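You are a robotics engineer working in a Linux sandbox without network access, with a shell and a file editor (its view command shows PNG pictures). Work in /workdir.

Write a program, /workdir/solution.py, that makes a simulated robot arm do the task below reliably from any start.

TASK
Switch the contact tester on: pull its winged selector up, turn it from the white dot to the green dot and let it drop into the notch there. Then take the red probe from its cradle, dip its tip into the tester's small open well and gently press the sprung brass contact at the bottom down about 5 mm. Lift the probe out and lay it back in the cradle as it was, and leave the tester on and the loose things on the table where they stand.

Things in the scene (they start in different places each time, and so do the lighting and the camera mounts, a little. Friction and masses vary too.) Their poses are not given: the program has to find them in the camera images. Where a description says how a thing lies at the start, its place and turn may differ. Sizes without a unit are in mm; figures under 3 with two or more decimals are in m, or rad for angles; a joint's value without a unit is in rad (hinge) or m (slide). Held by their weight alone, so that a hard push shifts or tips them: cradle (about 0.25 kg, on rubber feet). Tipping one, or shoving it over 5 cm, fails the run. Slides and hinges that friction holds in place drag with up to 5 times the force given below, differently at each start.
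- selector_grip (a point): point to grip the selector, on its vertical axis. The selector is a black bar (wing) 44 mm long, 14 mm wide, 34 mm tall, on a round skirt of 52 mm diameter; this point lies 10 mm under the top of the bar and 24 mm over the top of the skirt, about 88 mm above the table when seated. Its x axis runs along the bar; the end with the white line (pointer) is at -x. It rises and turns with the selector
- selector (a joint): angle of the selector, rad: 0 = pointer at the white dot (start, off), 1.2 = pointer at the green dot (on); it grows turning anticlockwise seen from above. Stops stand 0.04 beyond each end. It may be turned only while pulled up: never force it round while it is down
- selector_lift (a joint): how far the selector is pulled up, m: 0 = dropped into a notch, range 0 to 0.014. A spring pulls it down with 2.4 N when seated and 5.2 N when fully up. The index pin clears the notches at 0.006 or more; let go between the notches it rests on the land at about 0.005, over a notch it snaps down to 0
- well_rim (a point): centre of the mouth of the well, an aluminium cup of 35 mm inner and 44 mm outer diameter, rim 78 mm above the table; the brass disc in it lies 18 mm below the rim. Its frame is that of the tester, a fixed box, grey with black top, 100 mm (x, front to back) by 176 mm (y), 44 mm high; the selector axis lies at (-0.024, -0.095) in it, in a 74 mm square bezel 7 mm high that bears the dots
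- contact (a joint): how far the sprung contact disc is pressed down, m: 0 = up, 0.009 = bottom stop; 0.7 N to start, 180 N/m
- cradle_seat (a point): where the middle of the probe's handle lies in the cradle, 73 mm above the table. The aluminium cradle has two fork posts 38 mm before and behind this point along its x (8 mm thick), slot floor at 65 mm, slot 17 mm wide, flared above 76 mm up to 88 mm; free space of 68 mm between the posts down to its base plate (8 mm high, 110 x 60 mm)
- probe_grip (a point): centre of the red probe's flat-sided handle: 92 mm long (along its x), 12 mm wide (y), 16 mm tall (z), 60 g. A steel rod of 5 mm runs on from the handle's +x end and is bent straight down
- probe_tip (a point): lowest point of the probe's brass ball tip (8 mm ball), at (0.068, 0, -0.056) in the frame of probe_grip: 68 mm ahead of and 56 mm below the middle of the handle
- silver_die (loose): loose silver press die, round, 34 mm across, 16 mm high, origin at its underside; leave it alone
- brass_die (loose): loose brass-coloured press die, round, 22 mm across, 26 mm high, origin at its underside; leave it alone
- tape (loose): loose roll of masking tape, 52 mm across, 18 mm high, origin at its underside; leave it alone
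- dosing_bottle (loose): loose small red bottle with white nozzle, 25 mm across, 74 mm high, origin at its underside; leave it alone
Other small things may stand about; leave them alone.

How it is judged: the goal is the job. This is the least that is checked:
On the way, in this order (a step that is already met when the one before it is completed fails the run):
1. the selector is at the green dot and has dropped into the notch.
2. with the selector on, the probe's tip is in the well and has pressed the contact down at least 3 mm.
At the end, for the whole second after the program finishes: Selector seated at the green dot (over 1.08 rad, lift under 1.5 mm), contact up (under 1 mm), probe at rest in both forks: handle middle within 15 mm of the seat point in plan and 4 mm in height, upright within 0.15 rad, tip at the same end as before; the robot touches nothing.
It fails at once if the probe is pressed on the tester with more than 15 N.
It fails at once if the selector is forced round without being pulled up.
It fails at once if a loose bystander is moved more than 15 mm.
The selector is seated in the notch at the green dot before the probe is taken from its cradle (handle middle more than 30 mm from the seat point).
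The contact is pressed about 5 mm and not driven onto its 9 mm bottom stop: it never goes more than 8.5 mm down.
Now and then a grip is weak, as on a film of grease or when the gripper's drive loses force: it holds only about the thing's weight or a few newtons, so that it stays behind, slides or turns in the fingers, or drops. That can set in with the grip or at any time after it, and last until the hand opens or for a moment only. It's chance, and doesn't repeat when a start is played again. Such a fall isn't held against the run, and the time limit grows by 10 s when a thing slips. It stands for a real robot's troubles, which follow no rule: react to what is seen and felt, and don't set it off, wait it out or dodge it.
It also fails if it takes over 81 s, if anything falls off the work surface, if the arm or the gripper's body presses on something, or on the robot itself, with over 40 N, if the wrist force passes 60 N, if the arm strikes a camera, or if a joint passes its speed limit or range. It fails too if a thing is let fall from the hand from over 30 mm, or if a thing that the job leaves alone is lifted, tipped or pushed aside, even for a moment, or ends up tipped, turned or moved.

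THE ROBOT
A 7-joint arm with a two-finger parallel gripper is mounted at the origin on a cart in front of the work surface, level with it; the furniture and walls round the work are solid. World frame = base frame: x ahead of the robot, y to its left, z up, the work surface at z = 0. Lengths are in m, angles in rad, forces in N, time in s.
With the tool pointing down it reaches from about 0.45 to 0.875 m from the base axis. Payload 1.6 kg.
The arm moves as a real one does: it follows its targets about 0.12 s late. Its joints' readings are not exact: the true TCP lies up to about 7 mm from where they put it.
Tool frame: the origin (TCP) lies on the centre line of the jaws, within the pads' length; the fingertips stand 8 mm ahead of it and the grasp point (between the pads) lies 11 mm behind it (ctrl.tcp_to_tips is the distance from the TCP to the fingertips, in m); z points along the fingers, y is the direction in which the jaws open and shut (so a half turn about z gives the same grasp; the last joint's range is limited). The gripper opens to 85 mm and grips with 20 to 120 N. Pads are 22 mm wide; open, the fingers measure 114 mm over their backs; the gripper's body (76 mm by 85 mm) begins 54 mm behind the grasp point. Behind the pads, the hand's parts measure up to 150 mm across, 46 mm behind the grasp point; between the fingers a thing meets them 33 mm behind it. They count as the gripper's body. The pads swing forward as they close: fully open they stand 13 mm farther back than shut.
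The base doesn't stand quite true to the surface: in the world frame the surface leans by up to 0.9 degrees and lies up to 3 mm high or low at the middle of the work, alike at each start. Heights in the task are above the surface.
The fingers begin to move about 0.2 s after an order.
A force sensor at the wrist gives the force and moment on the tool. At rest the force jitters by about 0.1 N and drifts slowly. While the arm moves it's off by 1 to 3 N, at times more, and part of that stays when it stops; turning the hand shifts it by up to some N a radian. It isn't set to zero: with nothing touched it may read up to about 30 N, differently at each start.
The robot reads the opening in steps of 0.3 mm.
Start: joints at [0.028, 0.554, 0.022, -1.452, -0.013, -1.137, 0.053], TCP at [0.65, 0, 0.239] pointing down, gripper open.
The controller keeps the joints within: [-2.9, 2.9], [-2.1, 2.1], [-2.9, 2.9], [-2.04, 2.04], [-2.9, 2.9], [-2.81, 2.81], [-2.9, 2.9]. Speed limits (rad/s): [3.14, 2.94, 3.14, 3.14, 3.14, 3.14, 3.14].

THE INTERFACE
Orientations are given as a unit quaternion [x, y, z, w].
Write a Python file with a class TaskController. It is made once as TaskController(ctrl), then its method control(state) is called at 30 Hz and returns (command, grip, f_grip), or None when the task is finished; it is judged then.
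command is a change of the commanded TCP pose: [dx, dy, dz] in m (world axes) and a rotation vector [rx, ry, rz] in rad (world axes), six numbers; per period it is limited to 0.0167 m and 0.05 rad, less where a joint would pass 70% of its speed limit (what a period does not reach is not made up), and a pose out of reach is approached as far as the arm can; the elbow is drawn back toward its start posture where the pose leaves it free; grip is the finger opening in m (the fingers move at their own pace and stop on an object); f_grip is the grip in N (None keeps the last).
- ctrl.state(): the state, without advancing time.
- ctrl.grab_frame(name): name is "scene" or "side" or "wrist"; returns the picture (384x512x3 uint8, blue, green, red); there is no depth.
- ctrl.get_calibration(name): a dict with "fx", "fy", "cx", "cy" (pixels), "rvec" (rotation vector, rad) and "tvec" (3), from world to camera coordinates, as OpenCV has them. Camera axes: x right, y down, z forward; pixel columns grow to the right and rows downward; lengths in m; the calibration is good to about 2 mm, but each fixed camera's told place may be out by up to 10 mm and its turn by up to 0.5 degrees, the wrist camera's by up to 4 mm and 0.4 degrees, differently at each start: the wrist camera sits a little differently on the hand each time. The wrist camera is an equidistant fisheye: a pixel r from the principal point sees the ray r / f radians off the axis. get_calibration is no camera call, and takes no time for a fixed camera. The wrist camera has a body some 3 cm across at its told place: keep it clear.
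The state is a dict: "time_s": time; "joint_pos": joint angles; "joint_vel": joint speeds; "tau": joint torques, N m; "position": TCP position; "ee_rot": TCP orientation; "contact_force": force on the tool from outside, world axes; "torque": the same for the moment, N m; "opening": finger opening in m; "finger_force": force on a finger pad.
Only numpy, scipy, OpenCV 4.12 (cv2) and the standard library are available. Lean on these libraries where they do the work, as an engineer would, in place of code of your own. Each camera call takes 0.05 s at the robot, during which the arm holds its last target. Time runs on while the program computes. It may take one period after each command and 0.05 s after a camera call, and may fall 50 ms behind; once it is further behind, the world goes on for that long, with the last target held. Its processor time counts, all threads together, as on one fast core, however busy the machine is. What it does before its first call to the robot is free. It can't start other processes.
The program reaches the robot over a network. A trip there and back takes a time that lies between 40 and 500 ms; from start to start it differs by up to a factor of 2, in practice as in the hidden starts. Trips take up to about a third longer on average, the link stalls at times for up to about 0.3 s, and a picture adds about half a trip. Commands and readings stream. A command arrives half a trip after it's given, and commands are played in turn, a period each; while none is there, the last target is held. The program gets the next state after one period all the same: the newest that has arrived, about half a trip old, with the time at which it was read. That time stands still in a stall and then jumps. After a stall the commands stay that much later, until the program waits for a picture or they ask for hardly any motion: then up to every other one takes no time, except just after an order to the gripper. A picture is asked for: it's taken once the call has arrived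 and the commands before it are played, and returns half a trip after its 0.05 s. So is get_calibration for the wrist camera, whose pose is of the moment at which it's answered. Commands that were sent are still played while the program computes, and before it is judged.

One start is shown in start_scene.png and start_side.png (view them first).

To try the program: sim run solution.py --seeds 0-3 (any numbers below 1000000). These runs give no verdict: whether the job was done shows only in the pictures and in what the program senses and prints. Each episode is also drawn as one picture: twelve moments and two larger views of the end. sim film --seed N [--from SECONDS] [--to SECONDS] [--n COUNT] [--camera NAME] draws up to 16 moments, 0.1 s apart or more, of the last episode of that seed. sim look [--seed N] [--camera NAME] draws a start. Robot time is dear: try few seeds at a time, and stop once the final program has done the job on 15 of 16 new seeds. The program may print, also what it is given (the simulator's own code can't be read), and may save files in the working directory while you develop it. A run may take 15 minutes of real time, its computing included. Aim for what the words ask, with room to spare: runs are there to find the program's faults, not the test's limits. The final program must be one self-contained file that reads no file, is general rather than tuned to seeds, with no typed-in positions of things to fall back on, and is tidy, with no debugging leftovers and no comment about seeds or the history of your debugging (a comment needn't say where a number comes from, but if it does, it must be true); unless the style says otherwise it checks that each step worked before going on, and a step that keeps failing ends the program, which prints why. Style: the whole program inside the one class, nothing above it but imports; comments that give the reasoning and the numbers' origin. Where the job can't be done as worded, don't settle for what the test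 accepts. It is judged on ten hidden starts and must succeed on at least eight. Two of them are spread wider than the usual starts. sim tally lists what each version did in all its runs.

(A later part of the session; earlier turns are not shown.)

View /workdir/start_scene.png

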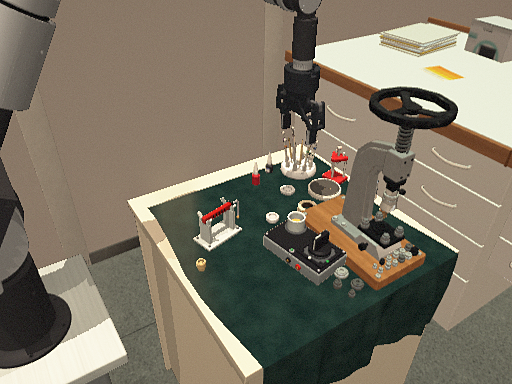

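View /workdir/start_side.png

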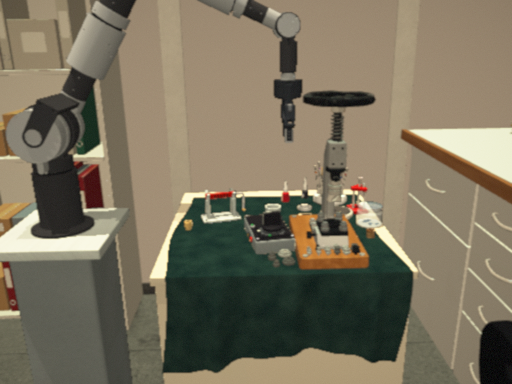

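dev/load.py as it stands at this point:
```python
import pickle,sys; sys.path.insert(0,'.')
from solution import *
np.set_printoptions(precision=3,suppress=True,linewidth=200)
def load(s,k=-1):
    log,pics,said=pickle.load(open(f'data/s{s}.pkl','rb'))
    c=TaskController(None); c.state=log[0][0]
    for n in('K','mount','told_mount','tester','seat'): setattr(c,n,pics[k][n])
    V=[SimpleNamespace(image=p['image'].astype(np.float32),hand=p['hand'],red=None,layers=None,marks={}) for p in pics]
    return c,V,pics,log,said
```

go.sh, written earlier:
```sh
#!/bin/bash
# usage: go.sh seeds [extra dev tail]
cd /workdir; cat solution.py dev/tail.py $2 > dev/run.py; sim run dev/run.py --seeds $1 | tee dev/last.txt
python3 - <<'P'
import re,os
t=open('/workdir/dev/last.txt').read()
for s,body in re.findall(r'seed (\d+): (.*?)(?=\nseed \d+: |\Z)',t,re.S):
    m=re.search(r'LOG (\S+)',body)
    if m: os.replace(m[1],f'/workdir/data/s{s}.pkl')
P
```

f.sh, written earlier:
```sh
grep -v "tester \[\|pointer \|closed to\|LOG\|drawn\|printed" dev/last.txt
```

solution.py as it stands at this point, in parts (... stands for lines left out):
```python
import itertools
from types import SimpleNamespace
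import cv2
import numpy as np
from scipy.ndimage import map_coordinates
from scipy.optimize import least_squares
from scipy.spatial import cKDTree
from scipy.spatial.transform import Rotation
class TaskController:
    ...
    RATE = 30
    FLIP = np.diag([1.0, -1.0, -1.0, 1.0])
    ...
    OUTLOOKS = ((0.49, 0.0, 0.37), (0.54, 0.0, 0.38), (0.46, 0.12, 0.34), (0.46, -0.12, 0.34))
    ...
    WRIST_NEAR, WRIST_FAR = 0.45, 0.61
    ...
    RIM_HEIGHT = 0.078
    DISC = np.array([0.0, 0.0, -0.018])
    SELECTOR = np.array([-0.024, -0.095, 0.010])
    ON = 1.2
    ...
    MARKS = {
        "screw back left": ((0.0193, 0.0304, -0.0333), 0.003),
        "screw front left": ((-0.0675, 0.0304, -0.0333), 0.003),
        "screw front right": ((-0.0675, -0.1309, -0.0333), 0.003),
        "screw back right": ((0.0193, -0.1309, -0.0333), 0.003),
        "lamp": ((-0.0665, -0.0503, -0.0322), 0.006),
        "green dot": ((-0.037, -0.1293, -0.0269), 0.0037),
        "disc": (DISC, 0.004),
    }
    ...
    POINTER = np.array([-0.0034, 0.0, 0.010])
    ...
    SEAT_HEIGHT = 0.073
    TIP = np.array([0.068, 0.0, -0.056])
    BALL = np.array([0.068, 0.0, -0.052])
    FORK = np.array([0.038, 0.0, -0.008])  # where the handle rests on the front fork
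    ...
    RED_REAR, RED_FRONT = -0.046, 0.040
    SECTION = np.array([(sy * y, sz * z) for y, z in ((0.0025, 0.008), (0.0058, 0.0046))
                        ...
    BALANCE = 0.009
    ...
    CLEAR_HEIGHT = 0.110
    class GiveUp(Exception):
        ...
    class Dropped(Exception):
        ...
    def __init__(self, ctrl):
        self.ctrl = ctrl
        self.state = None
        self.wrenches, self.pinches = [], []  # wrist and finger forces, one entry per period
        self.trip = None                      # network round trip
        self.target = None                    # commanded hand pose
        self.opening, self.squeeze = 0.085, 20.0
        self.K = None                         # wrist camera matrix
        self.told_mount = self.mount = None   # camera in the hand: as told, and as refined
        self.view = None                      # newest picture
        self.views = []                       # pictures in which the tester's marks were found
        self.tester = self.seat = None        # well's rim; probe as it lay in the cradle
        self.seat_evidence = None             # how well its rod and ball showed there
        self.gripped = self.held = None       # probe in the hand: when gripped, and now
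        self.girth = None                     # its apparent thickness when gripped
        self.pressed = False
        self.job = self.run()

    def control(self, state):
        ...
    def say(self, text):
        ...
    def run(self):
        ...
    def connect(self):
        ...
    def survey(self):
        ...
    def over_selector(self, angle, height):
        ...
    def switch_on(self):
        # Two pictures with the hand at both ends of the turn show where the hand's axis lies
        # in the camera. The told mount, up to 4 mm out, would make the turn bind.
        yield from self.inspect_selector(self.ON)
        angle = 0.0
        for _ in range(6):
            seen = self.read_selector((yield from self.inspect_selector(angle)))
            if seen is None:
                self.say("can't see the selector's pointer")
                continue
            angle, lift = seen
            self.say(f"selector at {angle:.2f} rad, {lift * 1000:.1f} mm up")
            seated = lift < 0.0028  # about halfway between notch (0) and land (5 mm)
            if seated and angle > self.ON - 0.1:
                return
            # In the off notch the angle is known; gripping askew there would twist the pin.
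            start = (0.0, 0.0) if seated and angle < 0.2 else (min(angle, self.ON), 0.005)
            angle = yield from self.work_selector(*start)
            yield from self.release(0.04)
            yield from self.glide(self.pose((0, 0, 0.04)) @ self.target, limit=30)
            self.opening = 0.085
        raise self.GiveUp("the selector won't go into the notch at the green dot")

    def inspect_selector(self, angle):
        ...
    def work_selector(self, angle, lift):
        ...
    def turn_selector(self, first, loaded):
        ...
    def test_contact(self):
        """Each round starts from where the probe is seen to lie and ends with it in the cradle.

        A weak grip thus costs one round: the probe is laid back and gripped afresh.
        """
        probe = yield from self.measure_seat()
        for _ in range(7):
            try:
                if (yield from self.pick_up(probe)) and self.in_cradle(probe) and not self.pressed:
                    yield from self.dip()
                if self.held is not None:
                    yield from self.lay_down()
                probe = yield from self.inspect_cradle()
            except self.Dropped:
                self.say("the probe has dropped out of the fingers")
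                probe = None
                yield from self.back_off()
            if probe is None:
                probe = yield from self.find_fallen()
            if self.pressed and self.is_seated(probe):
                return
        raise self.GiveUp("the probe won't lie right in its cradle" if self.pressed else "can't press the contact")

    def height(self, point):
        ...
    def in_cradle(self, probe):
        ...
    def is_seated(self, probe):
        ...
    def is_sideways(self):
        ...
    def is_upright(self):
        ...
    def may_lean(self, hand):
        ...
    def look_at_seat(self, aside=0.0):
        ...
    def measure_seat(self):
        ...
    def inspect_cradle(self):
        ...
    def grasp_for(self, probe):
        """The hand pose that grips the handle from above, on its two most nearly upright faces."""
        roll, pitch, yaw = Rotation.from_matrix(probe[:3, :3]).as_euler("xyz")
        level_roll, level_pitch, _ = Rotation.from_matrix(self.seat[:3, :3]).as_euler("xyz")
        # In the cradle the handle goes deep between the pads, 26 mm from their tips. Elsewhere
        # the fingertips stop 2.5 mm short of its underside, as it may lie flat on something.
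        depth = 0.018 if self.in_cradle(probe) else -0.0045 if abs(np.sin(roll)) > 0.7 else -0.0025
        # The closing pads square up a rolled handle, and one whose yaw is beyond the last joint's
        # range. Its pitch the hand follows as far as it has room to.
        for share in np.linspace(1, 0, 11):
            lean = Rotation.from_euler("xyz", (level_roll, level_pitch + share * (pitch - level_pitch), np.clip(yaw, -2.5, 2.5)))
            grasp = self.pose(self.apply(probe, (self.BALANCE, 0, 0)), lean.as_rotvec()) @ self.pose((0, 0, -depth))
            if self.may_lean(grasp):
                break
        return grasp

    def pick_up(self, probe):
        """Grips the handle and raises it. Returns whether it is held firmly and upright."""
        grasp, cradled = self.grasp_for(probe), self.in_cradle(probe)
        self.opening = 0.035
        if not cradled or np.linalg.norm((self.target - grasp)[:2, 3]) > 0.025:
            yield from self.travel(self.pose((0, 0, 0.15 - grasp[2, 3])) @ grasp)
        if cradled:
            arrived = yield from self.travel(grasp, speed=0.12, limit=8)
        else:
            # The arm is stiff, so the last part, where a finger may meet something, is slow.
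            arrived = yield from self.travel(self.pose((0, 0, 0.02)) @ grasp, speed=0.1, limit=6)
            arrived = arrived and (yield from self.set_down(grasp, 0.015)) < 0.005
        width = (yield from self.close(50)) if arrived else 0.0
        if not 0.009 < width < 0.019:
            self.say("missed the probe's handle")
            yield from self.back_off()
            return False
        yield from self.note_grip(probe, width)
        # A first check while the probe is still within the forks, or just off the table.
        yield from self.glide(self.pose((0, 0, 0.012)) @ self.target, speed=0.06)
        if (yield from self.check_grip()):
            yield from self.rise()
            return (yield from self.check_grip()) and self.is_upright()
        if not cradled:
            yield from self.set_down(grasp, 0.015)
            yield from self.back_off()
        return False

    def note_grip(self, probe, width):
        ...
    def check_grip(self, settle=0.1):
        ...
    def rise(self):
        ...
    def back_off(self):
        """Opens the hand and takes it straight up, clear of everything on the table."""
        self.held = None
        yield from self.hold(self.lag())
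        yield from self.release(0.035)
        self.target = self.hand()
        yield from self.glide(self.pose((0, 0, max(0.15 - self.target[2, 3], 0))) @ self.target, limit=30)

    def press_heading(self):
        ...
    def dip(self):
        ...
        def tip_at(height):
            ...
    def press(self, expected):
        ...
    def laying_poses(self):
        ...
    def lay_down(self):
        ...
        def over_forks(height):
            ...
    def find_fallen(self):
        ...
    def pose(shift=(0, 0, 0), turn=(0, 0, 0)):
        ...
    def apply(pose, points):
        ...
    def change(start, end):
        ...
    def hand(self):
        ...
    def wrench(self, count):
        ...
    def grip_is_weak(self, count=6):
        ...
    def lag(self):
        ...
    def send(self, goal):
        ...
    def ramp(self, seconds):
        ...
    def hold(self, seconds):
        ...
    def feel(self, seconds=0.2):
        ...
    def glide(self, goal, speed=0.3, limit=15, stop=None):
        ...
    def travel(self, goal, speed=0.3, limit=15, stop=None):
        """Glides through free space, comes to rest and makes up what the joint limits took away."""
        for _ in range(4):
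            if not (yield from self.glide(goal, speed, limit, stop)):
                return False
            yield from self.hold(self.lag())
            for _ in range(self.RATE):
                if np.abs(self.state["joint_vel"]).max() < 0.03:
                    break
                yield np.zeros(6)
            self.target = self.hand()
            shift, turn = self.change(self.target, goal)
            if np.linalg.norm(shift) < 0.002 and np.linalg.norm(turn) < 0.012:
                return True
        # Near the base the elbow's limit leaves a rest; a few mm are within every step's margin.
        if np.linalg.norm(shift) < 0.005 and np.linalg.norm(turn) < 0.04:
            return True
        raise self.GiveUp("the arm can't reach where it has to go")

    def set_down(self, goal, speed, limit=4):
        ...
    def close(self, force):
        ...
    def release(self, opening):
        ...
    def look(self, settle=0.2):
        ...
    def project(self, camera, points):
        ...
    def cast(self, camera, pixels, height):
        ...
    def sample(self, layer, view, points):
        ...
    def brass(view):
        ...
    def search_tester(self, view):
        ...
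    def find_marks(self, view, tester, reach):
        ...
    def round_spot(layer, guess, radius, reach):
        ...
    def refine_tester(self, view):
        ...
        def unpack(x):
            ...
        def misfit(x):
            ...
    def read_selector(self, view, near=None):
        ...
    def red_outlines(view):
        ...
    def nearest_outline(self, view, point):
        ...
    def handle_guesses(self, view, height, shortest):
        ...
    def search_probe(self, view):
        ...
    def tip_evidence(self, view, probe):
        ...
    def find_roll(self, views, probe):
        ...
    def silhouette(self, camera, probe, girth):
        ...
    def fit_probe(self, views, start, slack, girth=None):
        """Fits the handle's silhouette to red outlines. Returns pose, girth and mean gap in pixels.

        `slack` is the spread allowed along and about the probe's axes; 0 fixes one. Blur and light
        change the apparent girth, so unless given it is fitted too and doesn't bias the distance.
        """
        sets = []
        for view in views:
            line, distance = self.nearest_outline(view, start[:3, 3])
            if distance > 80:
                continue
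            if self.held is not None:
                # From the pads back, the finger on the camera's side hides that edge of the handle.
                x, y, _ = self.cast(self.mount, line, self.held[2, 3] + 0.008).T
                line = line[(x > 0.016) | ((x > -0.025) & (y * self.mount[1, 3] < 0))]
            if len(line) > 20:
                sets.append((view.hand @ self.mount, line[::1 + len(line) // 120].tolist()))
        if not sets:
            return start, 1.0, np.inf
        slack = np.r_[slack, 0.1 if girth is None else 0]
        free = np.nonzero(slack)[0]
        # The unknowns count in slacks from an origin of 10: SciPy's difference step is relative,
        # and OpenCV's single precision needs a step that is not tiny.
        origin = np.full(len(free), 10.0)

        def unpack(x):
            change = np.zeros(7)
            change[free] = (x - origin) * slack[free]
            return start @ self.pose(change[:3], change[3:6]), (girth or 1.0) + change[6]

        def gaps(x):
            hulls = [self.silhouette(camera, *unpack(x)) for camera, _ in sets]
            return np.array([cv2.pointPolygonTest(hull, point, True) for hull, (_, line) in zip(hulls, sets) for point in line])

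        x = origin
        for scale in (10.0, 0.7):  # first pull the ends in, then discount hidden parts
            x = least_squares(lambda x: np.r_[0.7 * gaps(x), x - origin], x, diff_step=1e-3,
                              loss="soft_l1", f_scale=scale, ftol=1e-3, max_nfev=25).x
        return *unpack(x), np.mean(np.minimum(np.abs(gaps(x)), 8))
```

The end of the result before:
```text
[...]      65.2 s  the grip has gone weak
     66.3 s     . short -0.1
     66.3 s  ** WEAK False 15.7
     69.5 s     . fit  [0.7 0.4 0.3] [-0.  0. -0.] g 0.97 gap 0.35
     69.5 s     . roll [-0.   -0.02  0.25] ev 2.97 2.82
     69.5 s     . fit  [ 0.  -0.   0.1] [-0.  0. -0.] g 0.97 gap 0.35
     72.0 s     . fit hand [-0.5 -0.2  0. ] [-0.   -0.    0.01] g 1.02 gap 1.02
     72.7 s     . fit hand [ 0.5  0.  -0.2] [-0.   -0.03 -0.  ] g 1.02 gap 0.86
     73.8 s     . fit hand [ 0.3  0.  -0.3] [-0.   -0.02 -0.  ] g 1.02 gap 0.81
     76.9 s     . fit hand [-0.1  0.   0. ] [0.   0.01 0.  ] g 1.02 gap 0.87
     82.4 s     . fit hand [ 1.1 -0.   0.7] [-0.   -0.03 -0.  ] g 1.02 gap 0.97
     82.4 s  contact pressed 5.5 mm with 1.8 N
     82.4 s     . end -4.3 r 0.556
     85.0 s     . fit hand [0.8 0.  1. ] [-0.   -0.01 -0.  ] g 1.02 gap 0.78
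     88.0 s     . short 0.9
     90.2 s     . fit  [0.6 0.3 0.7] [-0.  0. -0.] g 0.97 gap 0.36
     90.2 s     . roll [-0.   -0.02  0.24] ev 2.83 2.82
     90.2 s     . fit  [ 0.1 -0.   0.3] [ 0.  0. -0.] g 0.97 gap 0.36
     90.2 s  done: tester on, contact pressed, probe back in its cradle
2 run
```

```bash
cd /workdir; python3 - <<'E'
s=open('solution.py').read()
def rep(a,b):
    global s
    assert s.count(a)==1,(a,s.count(a)); s=s.replace(a,b)
rep("seated = lift < 0.0028  # about halfway between notch (0) and land (5 mm)\n            if seated and angle > self.ON - 0.1:","# In a notch the lift is 0, on the land 5 mm; the reading is good to about 2 mm.\n            if angle > self.ON - 0.1 and lift < 0.0025:")
rep("if seated and angle < 0.2 else","if angle < 0.15 and lift < 0.004 else")
rep("        self.pressed = False\n","        self.misses = 0                       # grips that didn't get hold of the handle\n        self.pressed = False\n")
rep('''        # The closing pads square up a rolled handle,''','''        # After a miss there a finger was probably blocked, so the grip moves along the handle,
        # though no farther than still fits between the cradle's posts.
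        along = self.BALANCE if self.in_cradle(probe) else (self.BALANCE, -0.018, 0.018)[self.misses % 3]
        # The closing pads square up a rolled handle,''')
rep("self.apply(probe, (self.BALANCE, 0, 0)), lean","self.apply(probe, (along, 0, 0)), lean")
rep('''        self.opening = 0.035
        if not cradled or''','''        self.opening = 0.035 if cradled else 0.028
        if not cradled or''')
rep('''            self.say("missed the probe's handle")
''','''            self.say("missed the probe's handle")
            self.misses += 1
''')
rep('''                if self.held is not None:
                    yield from self.lay_down()
                probe = yield from self.inspect_cradle()
''','''                if self.held is not None:
                    yield from self.lay_down()
                    probe = yield from self.inspect_cradle()
                else:
                    probe = None
''')
rep('''        yield from self.hold(self.lag())
        yield from self.release(0.035)
        self.target''','''        yield from self.hold(self.lag())
        yield from self.release(0.028)
        self.target''')
open('solution.py','w').write(s)
E
sim run solution.py --seeds 100-103
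```

```text
seed 100: ran (34.82 s, 0.2 s of it while the program computed)
  peaks (forces smoothed over 0.04 s; joint_speed as a share of its limit): {'wrist_N': 8.43, 'joint_speed': 0.37}
  printed:
      5.5 s  selector at 0.02 rad, -1.5 mm up
     13.4 s  selector at 1.20 rad, 0.5 mm up
     26.1 s  contact pressed 4.9 mm with 1.7 N
     33.5 s  done: tester on, contact pressed, probe back in its cradle
seed 101: ran (43.79 s, 0.15 s of it while the program computed)
  peaks (forces smoothed over 0.04 s; joint_speed as a share of its limit): {'wrist_N': 7.52, 'joint_speed': 0.47}
  printed:
      7.7 s  selector at 0.04 rad, 0.5 mm up
     16.1 s  selector at 1.20 rad, 0.0 mm up
     21.6 s  the probe has slipped 12 mm and -0.03 rad in the fingers
     34.9 s  contact pressed 4.9 mm with 1.6 N
     42.4 s  done: tester on, contact pressed, probe back in its cradle
seed 102: ran (39.41 s, 0.09 s of it while the program computed)
  peaks (forces smoothed over 0.04 s; joint_speed as a share of its limit): {'wrist_N': 7.38, 'joint_speed': 0.33}
  printed:
      7.8 s  selector at 0.02 rad, -3.0 mm up
     16.3 s  selector at 1.20 rad, -0.5 mm up
     30.4 s  contact pressed 5.4 mm with 1.6 N
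     38.1 s  done: tester on, contact pressed, probe back in its cradle
seed 103: ran (40.83 s, 0.25 s of it while the program computed)
  peaks (forces smoothed over 0.04 s; joint_speed as a share of its limit): {'wrist_N': 8.71, 'joint_speed': 0.47}
  printed:
      6.2 s  selector at 0.04 rad, -0.5 mm up
     14.3 s  selector at 1.18 rad, 0.0 mm up
     30.3 s  contact pressed 4.9 mm with 1.5 N
     39.4 s  done: tester on, contact pressed, probe back in its cradle
seed 100 drawn, picture: /workdir/pics/film_21_100.png
seed 101 drawn, picture: /workdir/pics/film_21_101.png
seed 102 drawn, picture: /workdir/pics/film_21_102.png
seed 103 drawn, picture: /workdir/pics/film_21_103.png
4 run
```

View /workdir/pics/film_21_103.png

```bash
cd /workdir; sim run solution.py --seeds 104-109 | grep -v "drawn\|printed"
```

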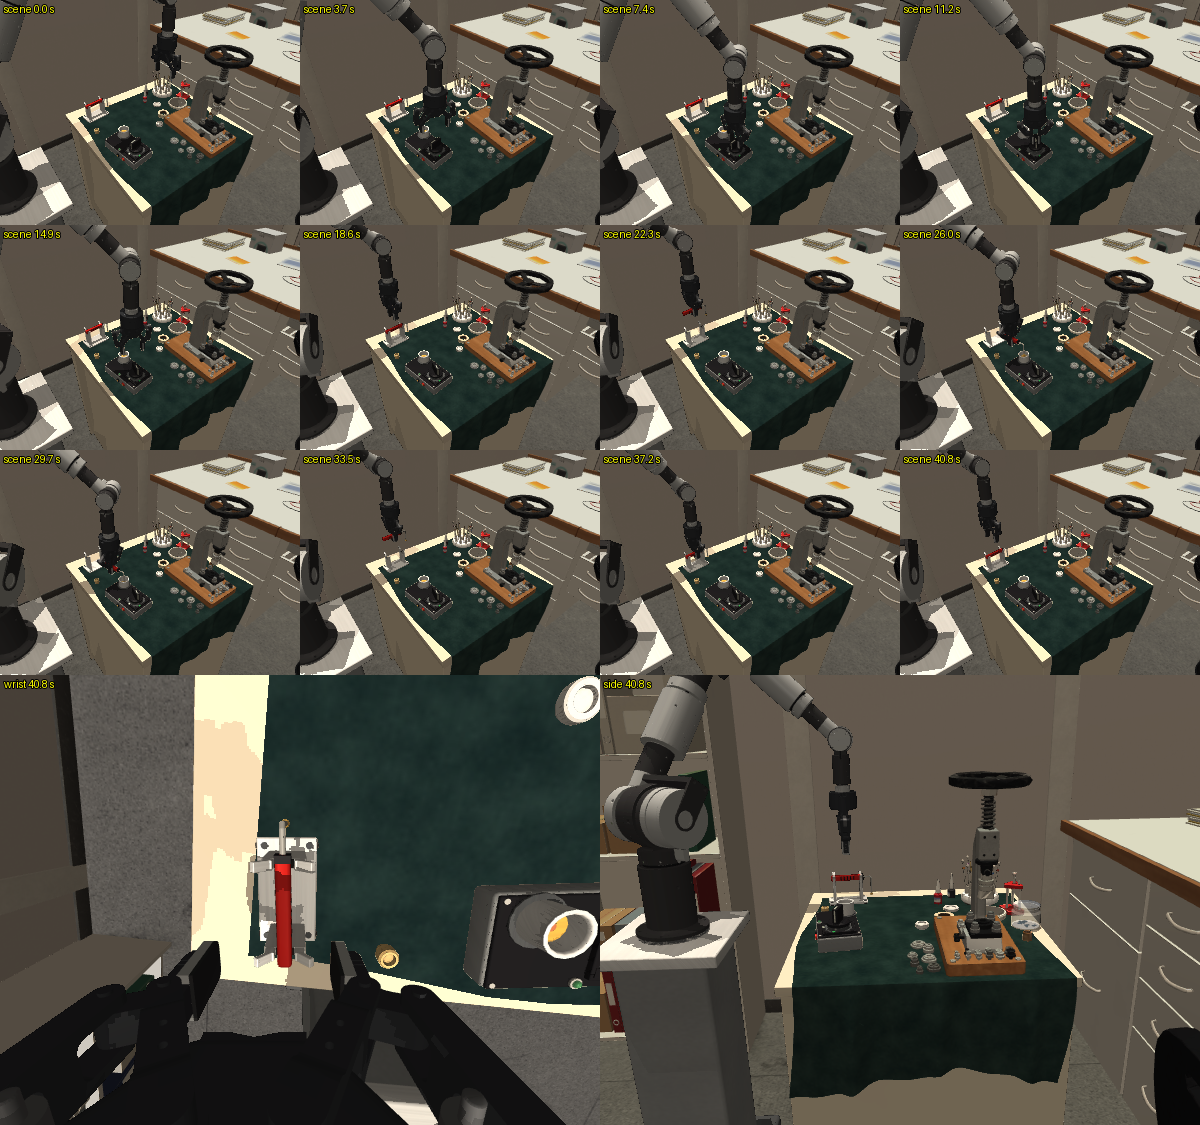

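```text
seed 104: ran (42.49 s, 0.19 s of it while the program computed)
  peaks (forces smoothed over 0.04 s; joint_speed as a share of its limit): {'wrist_N': 12.59, 'joint_speed': 0.33}
      5.6 s  selector at 0.02 rad, -1.5 mm up
     13.6 s  selector at 1.22 rad, 0.5 mm up
     19.3 s  the probe has slipped 4 mm and -0.09 rad in the fingers
     33.6 s  contact pressed 4.9 mm with 1.5 N
     41.1 s  done: tester on, contact pressed, probe back in its cradle
seed 105: ran (41.88 s, 0.12 s of it while the program computed)
  peaks (forces smoothed over 0.04 s; joint_speed as a share of its limit): {'wrist_N': 16.02, 'joint_speed': 0.44}
      5.8 s  selector at 0.04 rad, -1.0 mm up
     13.9 s  selector at 1.18 rad, -0.5 mm up
     30.2 s  contact pressed 5.0 mm with 1.7 N
     38.0 s  move ended by a force of 6 N
     40.5 s  done: tester on, contact pressed, probe back in its cradle
seed 106: stopped at 81.00 s: out of time (81.0 s, 0.08 s of it while the program computed)
  peaks (forces smoothed over 0.04 s; joint_speed as a share of its limit): {'wrist_N': 16.31, 'joint_speed': 0.5}
      6.6 s  selector at 0.04 rad, -1.0 mm up
     14.7 s  selector at 1.18 rad, 0.5 mm up
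     24.5 s  the probe has slipped 4 mm and 0.07 rad in the fingers
     39.3 s  the probe has slipped 5 mm and 0.12 rad in the fingers
     54.3 s  the probe has slipped 4 mm and 0.07 rad in the fingers
     69.3 s  the probe has slipped 5 mm and 0.13 rad in the fingers
seed 107: ran (39.46 s, 0.13 s of it while the program computed)
  peaks (forces smoothed over 0.04 s; joint_speed as a share of its limit): {'wrist_N': 10.74, 'joint_speed': 0.48}
      6.0 s  selector at 0.04 rad, -1.0 mm up
     14.1 s  selector at 1.20 rad, -0.5 mm up
     29.3 s  contact pressed 4.9 mm with 1.7 N
     38.1 s  done: tester on, contact pressed, probe back in its cradle
seed 108: ran (37.73 s, 0.23 s of it while the program computed)
  peaks (forces smoothed over 0.04 s; joint_speed as a share of its limit): {'wrist_N': 7.43, 'joint_speed': 0.33}
      7.2 s  selector at 0.02 rad, -0.5 mm up
     15.1 s  selector at 1.20 rad, -0.5 mm up
     28.9 s  contact pressed 5.0 mm with 1.5 N
     36.3 s  done: tester on, contact pressed, probe back in its cradle
seed 109: ran (35.94 s, 0.06 s of it while the program computed)
  peaks (forces smoothed over 0.04 s; joint_speed as a share of its limit): {'wrist_N': 8.0, 'joint_speed': 0.47}
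      6.2 s  selector at 0.04 rad, -1.5 mm up
     14.1 s  selector at 1.20 rad, 0.0 mm up
     27.1 s  contact pressed 5.0 mm with 1.6 N
     34.6 s  done: tester on, contact pressed, probe back in its cradle
6 run
```

```bash
cd /workdir; cat > dev/short.py <<'E'
_B2 = TaskController
class TaskController(_B2):
    def pick_up(self, probe):
        if self.state['time_s'] > 30: raise self.GiveUp('enough data')
        return (yield from super().pick_up(probe))
E
./go.sh 106,105 dev/short.py >/dev/null; sh f.sh; python3 - <<'E'
import sys; sys.path.insert(0,'dev')
from load import *
out=[]
c,V,pics,log,said=load(106)
for i in (6,7,8,9,10):
    v=V[i]; im=cv2.resize(pics[i]['image'],None,fx=5,fy=5,interpolation=cv2.INTER_CUBIC)
    for l in c.red_outlines(v):
        for p in l: cv2.circle(im,tuple(((p+.5)*5).astype(int)),1,(0,255,0))
    out.append(im[400:1850,900:1300])
cv2.imwrite('m.png',np.hstack(out))
E
```

View /workdir/m.png

```text
seed 106: ran (34.78 s, 0.16 s of it while the program computed)
  peaks (forces smoothed over 0.04 s; joint_speed as a share of its limit): {'wrist_N': 8.86, 'joint_speed': 0.5}
      6.6 s     . sel [ 0.04  -0.001] marks 6
      6.6 s  selector at 0.04 rad, -1.0 mm up
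      9.8 s     . sel [0.06   0.0115] marks 0
     14.7 s     . sel [1.18e+00 5.00e-04] marks 4
     14.7 s  selector at 1.18 rad, 0.5 mm up
     18.0 s     . fit  [-0.6 -0.2  1.3] [ 0. -0. -0.] g 0.97 gap 0.34
     20.8 s     . fit hand [-0.6  0.5  0. ] [-0.    0.   -0.01] g 1.04 gap 0.97
     21.4 s     . fit hand [-0.4  0.  -0.1] [-0.    0.02 -0.  ] g 1.04 gap 0.76
     22.6 s     . fit hand [-0.1  0.  -0.6] [ 0.   -0.01  0.  ] g 1.04 gap 0.54
     24.4 s     . fit hand [1.9 0.  4.2] [ 0.    0.12 -0.  ] g 1.04 gap 2.01
     24.4 s  the probe has slipped 5 mm and 0.12 rad in the fingers
     27.3 s     . fit hand [-0.8 -0.  -6.4] [-0.   -0.17 -0.  ] g 1.04 gap 0.68
     31.3 s     . short -0.1
     33.4 s     . fit  [ 1.1 -0.   0.5] [0.   0.   0.01] g 0.97 gap 0.31
     33.4 s     . roll [-0.   -0.02 -0.2 ] ev 2.89 2.93
     33.4 s     . fit  [ 0.1 -0.   0.2] [ 0. -0. -0.] g 0.97 gap 0.31
     33.4 s  stopped: enough data
seed 105: ran (47.91 s, 0.23 s of it while the program computed)
  peaks (forces smoothed over 0.04 s; joint_speed as a share of its limit): {'wrist_N': 10.59, 'joint_speed': 0.44}
      5.8 s     . sel [ 0.04   -0.0005] marks 7
      5.8 s  selector at 0.04 rad, -0.5 mm up
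      9.1 s     . sel [0.06  0.011] marks 0
     14.1 s     . sel [ 1.18e+00 -5.00e-04] marks 5
     14.1 s  selector at 1.18 rad, -0.5 mm up
     17.3 s     . fit  [-0.4  3.   2.7] [-0.    0.    0.03] g 0.99 gap 0.23
     20.8 s     . fit hand [-1.   0.2 -0. ] [0.   0.   0.01] g 1.04 gap 0.37
     20.8 s  ** WEAK True 2.8
     21.4 s     . fit hand [  0.5   0.  -12.1] [ 0.   -0.02  0.  ] g 1.04 gap 0.43
     21.4 s  the probe has slipped 12 mm and -0.02 rad in the fingers
     21.8 s     . short -0.1
     21.9 s  ** WEAK False 2.8
     23.8 s     . fit  [0.4 0.5 0. ] [0. 0. 0.] g 0.99 gap 0.23
     23.8 s     . roll [ 0.   -0.01  0.04] ev 2.34 2.87
     23.8 s     . fit  [ 0. -0.  0.] [-0. -0.  0.] g 0.99 gap 0.23
     26.2 s     . fit hand [-1.1  0.2  0. ] [-0.    0.    0.01] g 1.04 gap 0.33
     26.9 s     . fit hand [-0.  0.  0.] [0. 0. 0.] g 1.04 gap 0.35
     28.0 s     . fit hand [ 0.1  0.  -0. ] [-0. -0. -0.] g 1.04 gap 0.33
     30.6 s     . fit hand [ 0.2 -0.  -0.3] [-0.   -0.01 -0.  ] g 1.04 gap 0.38
     35.8 s     . fit hand [ 0.4 -0.  -0.6] [-0.   -0.02 -0.  ] g 1.04 gap 0.54
     35.8 s  contact pressed 5.0 mm with 1.5 N
     35.8 s     . end -7.7 r 0.420
     40.1 s     . fit hand [-0.4 -0.  -0. ] [0.   0.02 0.  ] g 1.04 gap 0.33
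     44.1 s     . short -0.0
     46.5 s     . fit  [1.  0.1 0.2] [ 0. -0. -0.] g 0.99 gap 0.24
     46.5 s     . roll [ 0.   -0.01  0.04] ev 2.31 2.87
     46.5 s     . fit  [ 0.  -0.   0.1] [0. 0. 0.] g 0.99 gap 0.24
     46.5 s  done: tester on, contact pressed, probe back in its cradle
2 run
```

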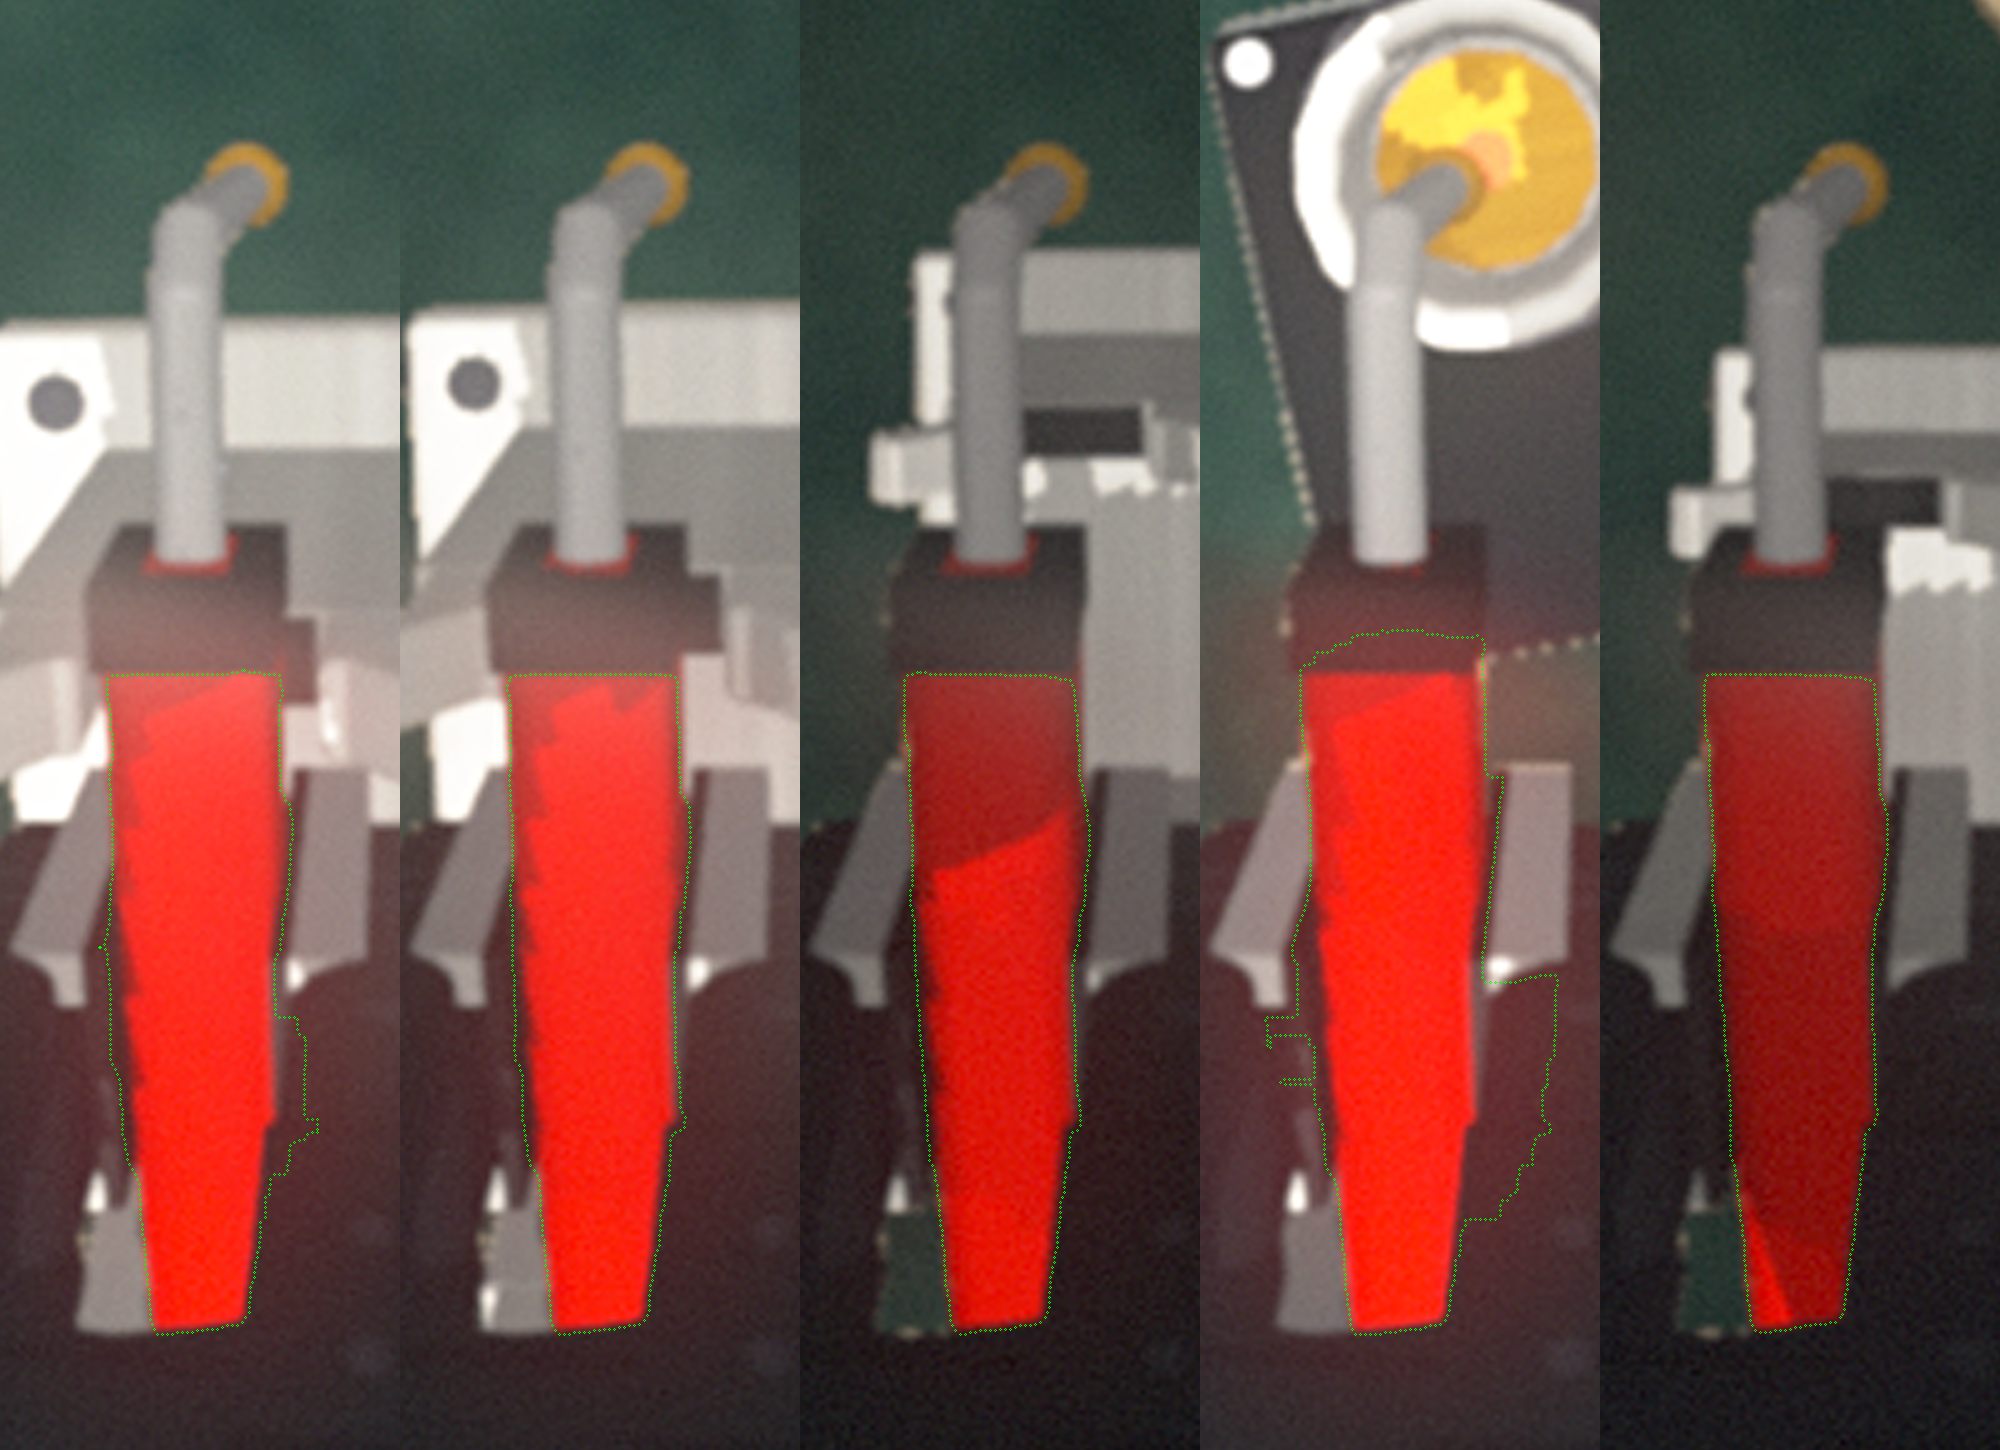

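```bash
cd /workdir; cat > dev/t7.py <<'E'
from load import *
def mk(mode):
    def red_outlines(view):
        if view.red is None:
            blue, green, red = cv2.split(cv2.GaussianBlur(view.image,(0,0),.6))
            ex = red - np.maximum(blue, green)
            ex[green > blue + 0.17 * red] = 0
            if mode==0: r=ex/(red+15)
            elif mode==1: r=np.minimum(ex/(red+15), .4/.3*ex/(cv2.dilate(ex,np.ones((41,41))).clip(1)))
            elif mode==2:
                b=cv2.morphologyEx(ex,cv2.MORPH_OPEN,np.ones((51,51))).clip(0); r=(ex-b)/(red-b+15)
            elif mode==3: r=np.minimum(ex/(red+15), .4/.35*ex/(cv2.dilate(ex,np.ones((21,21))).clip(1)))
            elif mode==4:
                b=cv2.morphologyEx(ex,cv2.MORPH_OPEN,np.ones((51,51))).clip(0); r=np.minimum(ex/(red+15), .4/.3*(ex-b)/(cv2.dilate(ex-b,np.ones((31,31))).clip(1)))
            r = cv2.morphologyEx(r, cv2.MORPH_CLOSE, np.ones((7, 7)))
            mask = (cv2.resize(r, None, fx=3, fy=3) > 0.4).astype(np.uint8)
            lines = cv2.findContours(mask, cv2.RETR_EXTERNAL, cv2.CHAIN_APPROX_NONE)[0]
            view.red = [(line[::3, 0] + 0.5) / 3 - 0.5 for line in lines if cv2.contourArea(line) > 9 * 120]
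        return view.red
    return red_outlines
for mode in range(5):
    rows=[];C=[]
    for s in (4,5,8,106,105,7,9,12):
        c,V,pics,log,said=load(s); c.red_outlines=mk(mode); c.say=lambda t:None
        ff={round(l[0]['time_s'],1):l[0]['finger_force'] for l in log}
        seqs=[];cur=[]
        for i,p in enumerate(pics):
            if .010<p['opening']<.012: cur.append(i)
            elif cur: seqs.append(cur); cur=[]
        q=max(seqs,key=len) if s!=7 else seqs[-1]
        if s==12: q=seqs[1][:4]
        k=q[0]-1; c.held=None; c.mount=pics[k]['mount']; p,g,gap=c.fit_probe([V[k]],pics[-1]['seat'],(0.01, 0.01, 0.002, 0, 0, 0.2)); C.append([*((p-pics[-1]['seat'])[:3,3]*1000),g,gap])
        h=np.linalg.inv(V[q[0]].hand)@p; c.held=c.pose(h[:3,3]*(1,0,1)); p,g,_=c.fit_probe([V[q[0]]],V[q[0]].hand@c.held,(0.003,0.002,0,0,0,0.02)); c.held=np.linalg.inv(V[q[0]].hand)@p
        for i in q[1:]:
            p,_,gap=c.fit_probe([V[i]],V[i].hand@c.held,(0.004,0,0.01,0,0.2,0),g); h=np.linalg.inv(V[i].hand)@p; a,b=c.change(c.held,h)
            px=np.linalg.norm(np.subtract(*[c.project(c.mount,c.apply(T,(.04,0,0))) for T in(h,c.held)])); rows.append([np.linalg.norm(a)*1000,abs(b[1]),px,gap,s])
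    R=np.array(rows); print(mode,'mean',R.mean(0)[:4],'max',R.max(0)[:4],R[R[:,:4].argmax(0),4],'106:',R[R[:,4]==106].max(0)[:4],'seat',np.mean(C,0),np.std(C,0))
E
python3 dev/t7.py
```

```text
0 mean [0.661 0.025 0.68  0.699] max [4.186 0.103 5.23  1.984] [106. 106. 106. 106.] 106: [4.186 0.103 5.23  1.984] seat [0.696 0.117 0.682 0.966 0.346] [1.325 0.298 0.317 0.018 0.065]
1 mean [0.471 0.019 0.462 0.457] max [1.451 0.06  2.199 0.822] [106.   7. 106.   4.] 106: [1.451 0.034 2.199 0.445] seat [0.576 0.162 0.421 0.958 0.319] [1.275 0.278 0.226 0.018 0.07 ]
2 mean [0.534 0.022 0.584 0.648] max [1.996 0.076 2.198 1.147] [4. 4. 4. 4.] 106: [1.131 0.011 1.281 0.583] seat [0.691 0.118 0.679 0.966 0.347] [1.327 0.297 0.318 0.018 0.065]
3 mean [0.447 0.019 0.433 0.424] max [1.173 0.055 1.566 0.758] [  7.   7. 106.   4.] 106: [1.126 0.033 1.566 0.37 ] seat [0.482 0.191 0.199 0.954 0.288] [1.258 0.277 0.227 0.018 0.053]
4 mean [0.432 0.019 0.421 0.444] max [1.191 0.057 1.257 0.774] [  7.   7. 106.   4.] 106: [0.925 0.028 1.257 0.364] seat [0.576 0.16  0.41  0.959 0.31 ] [1.275 0.278 0.222 0.018 0.062]
```

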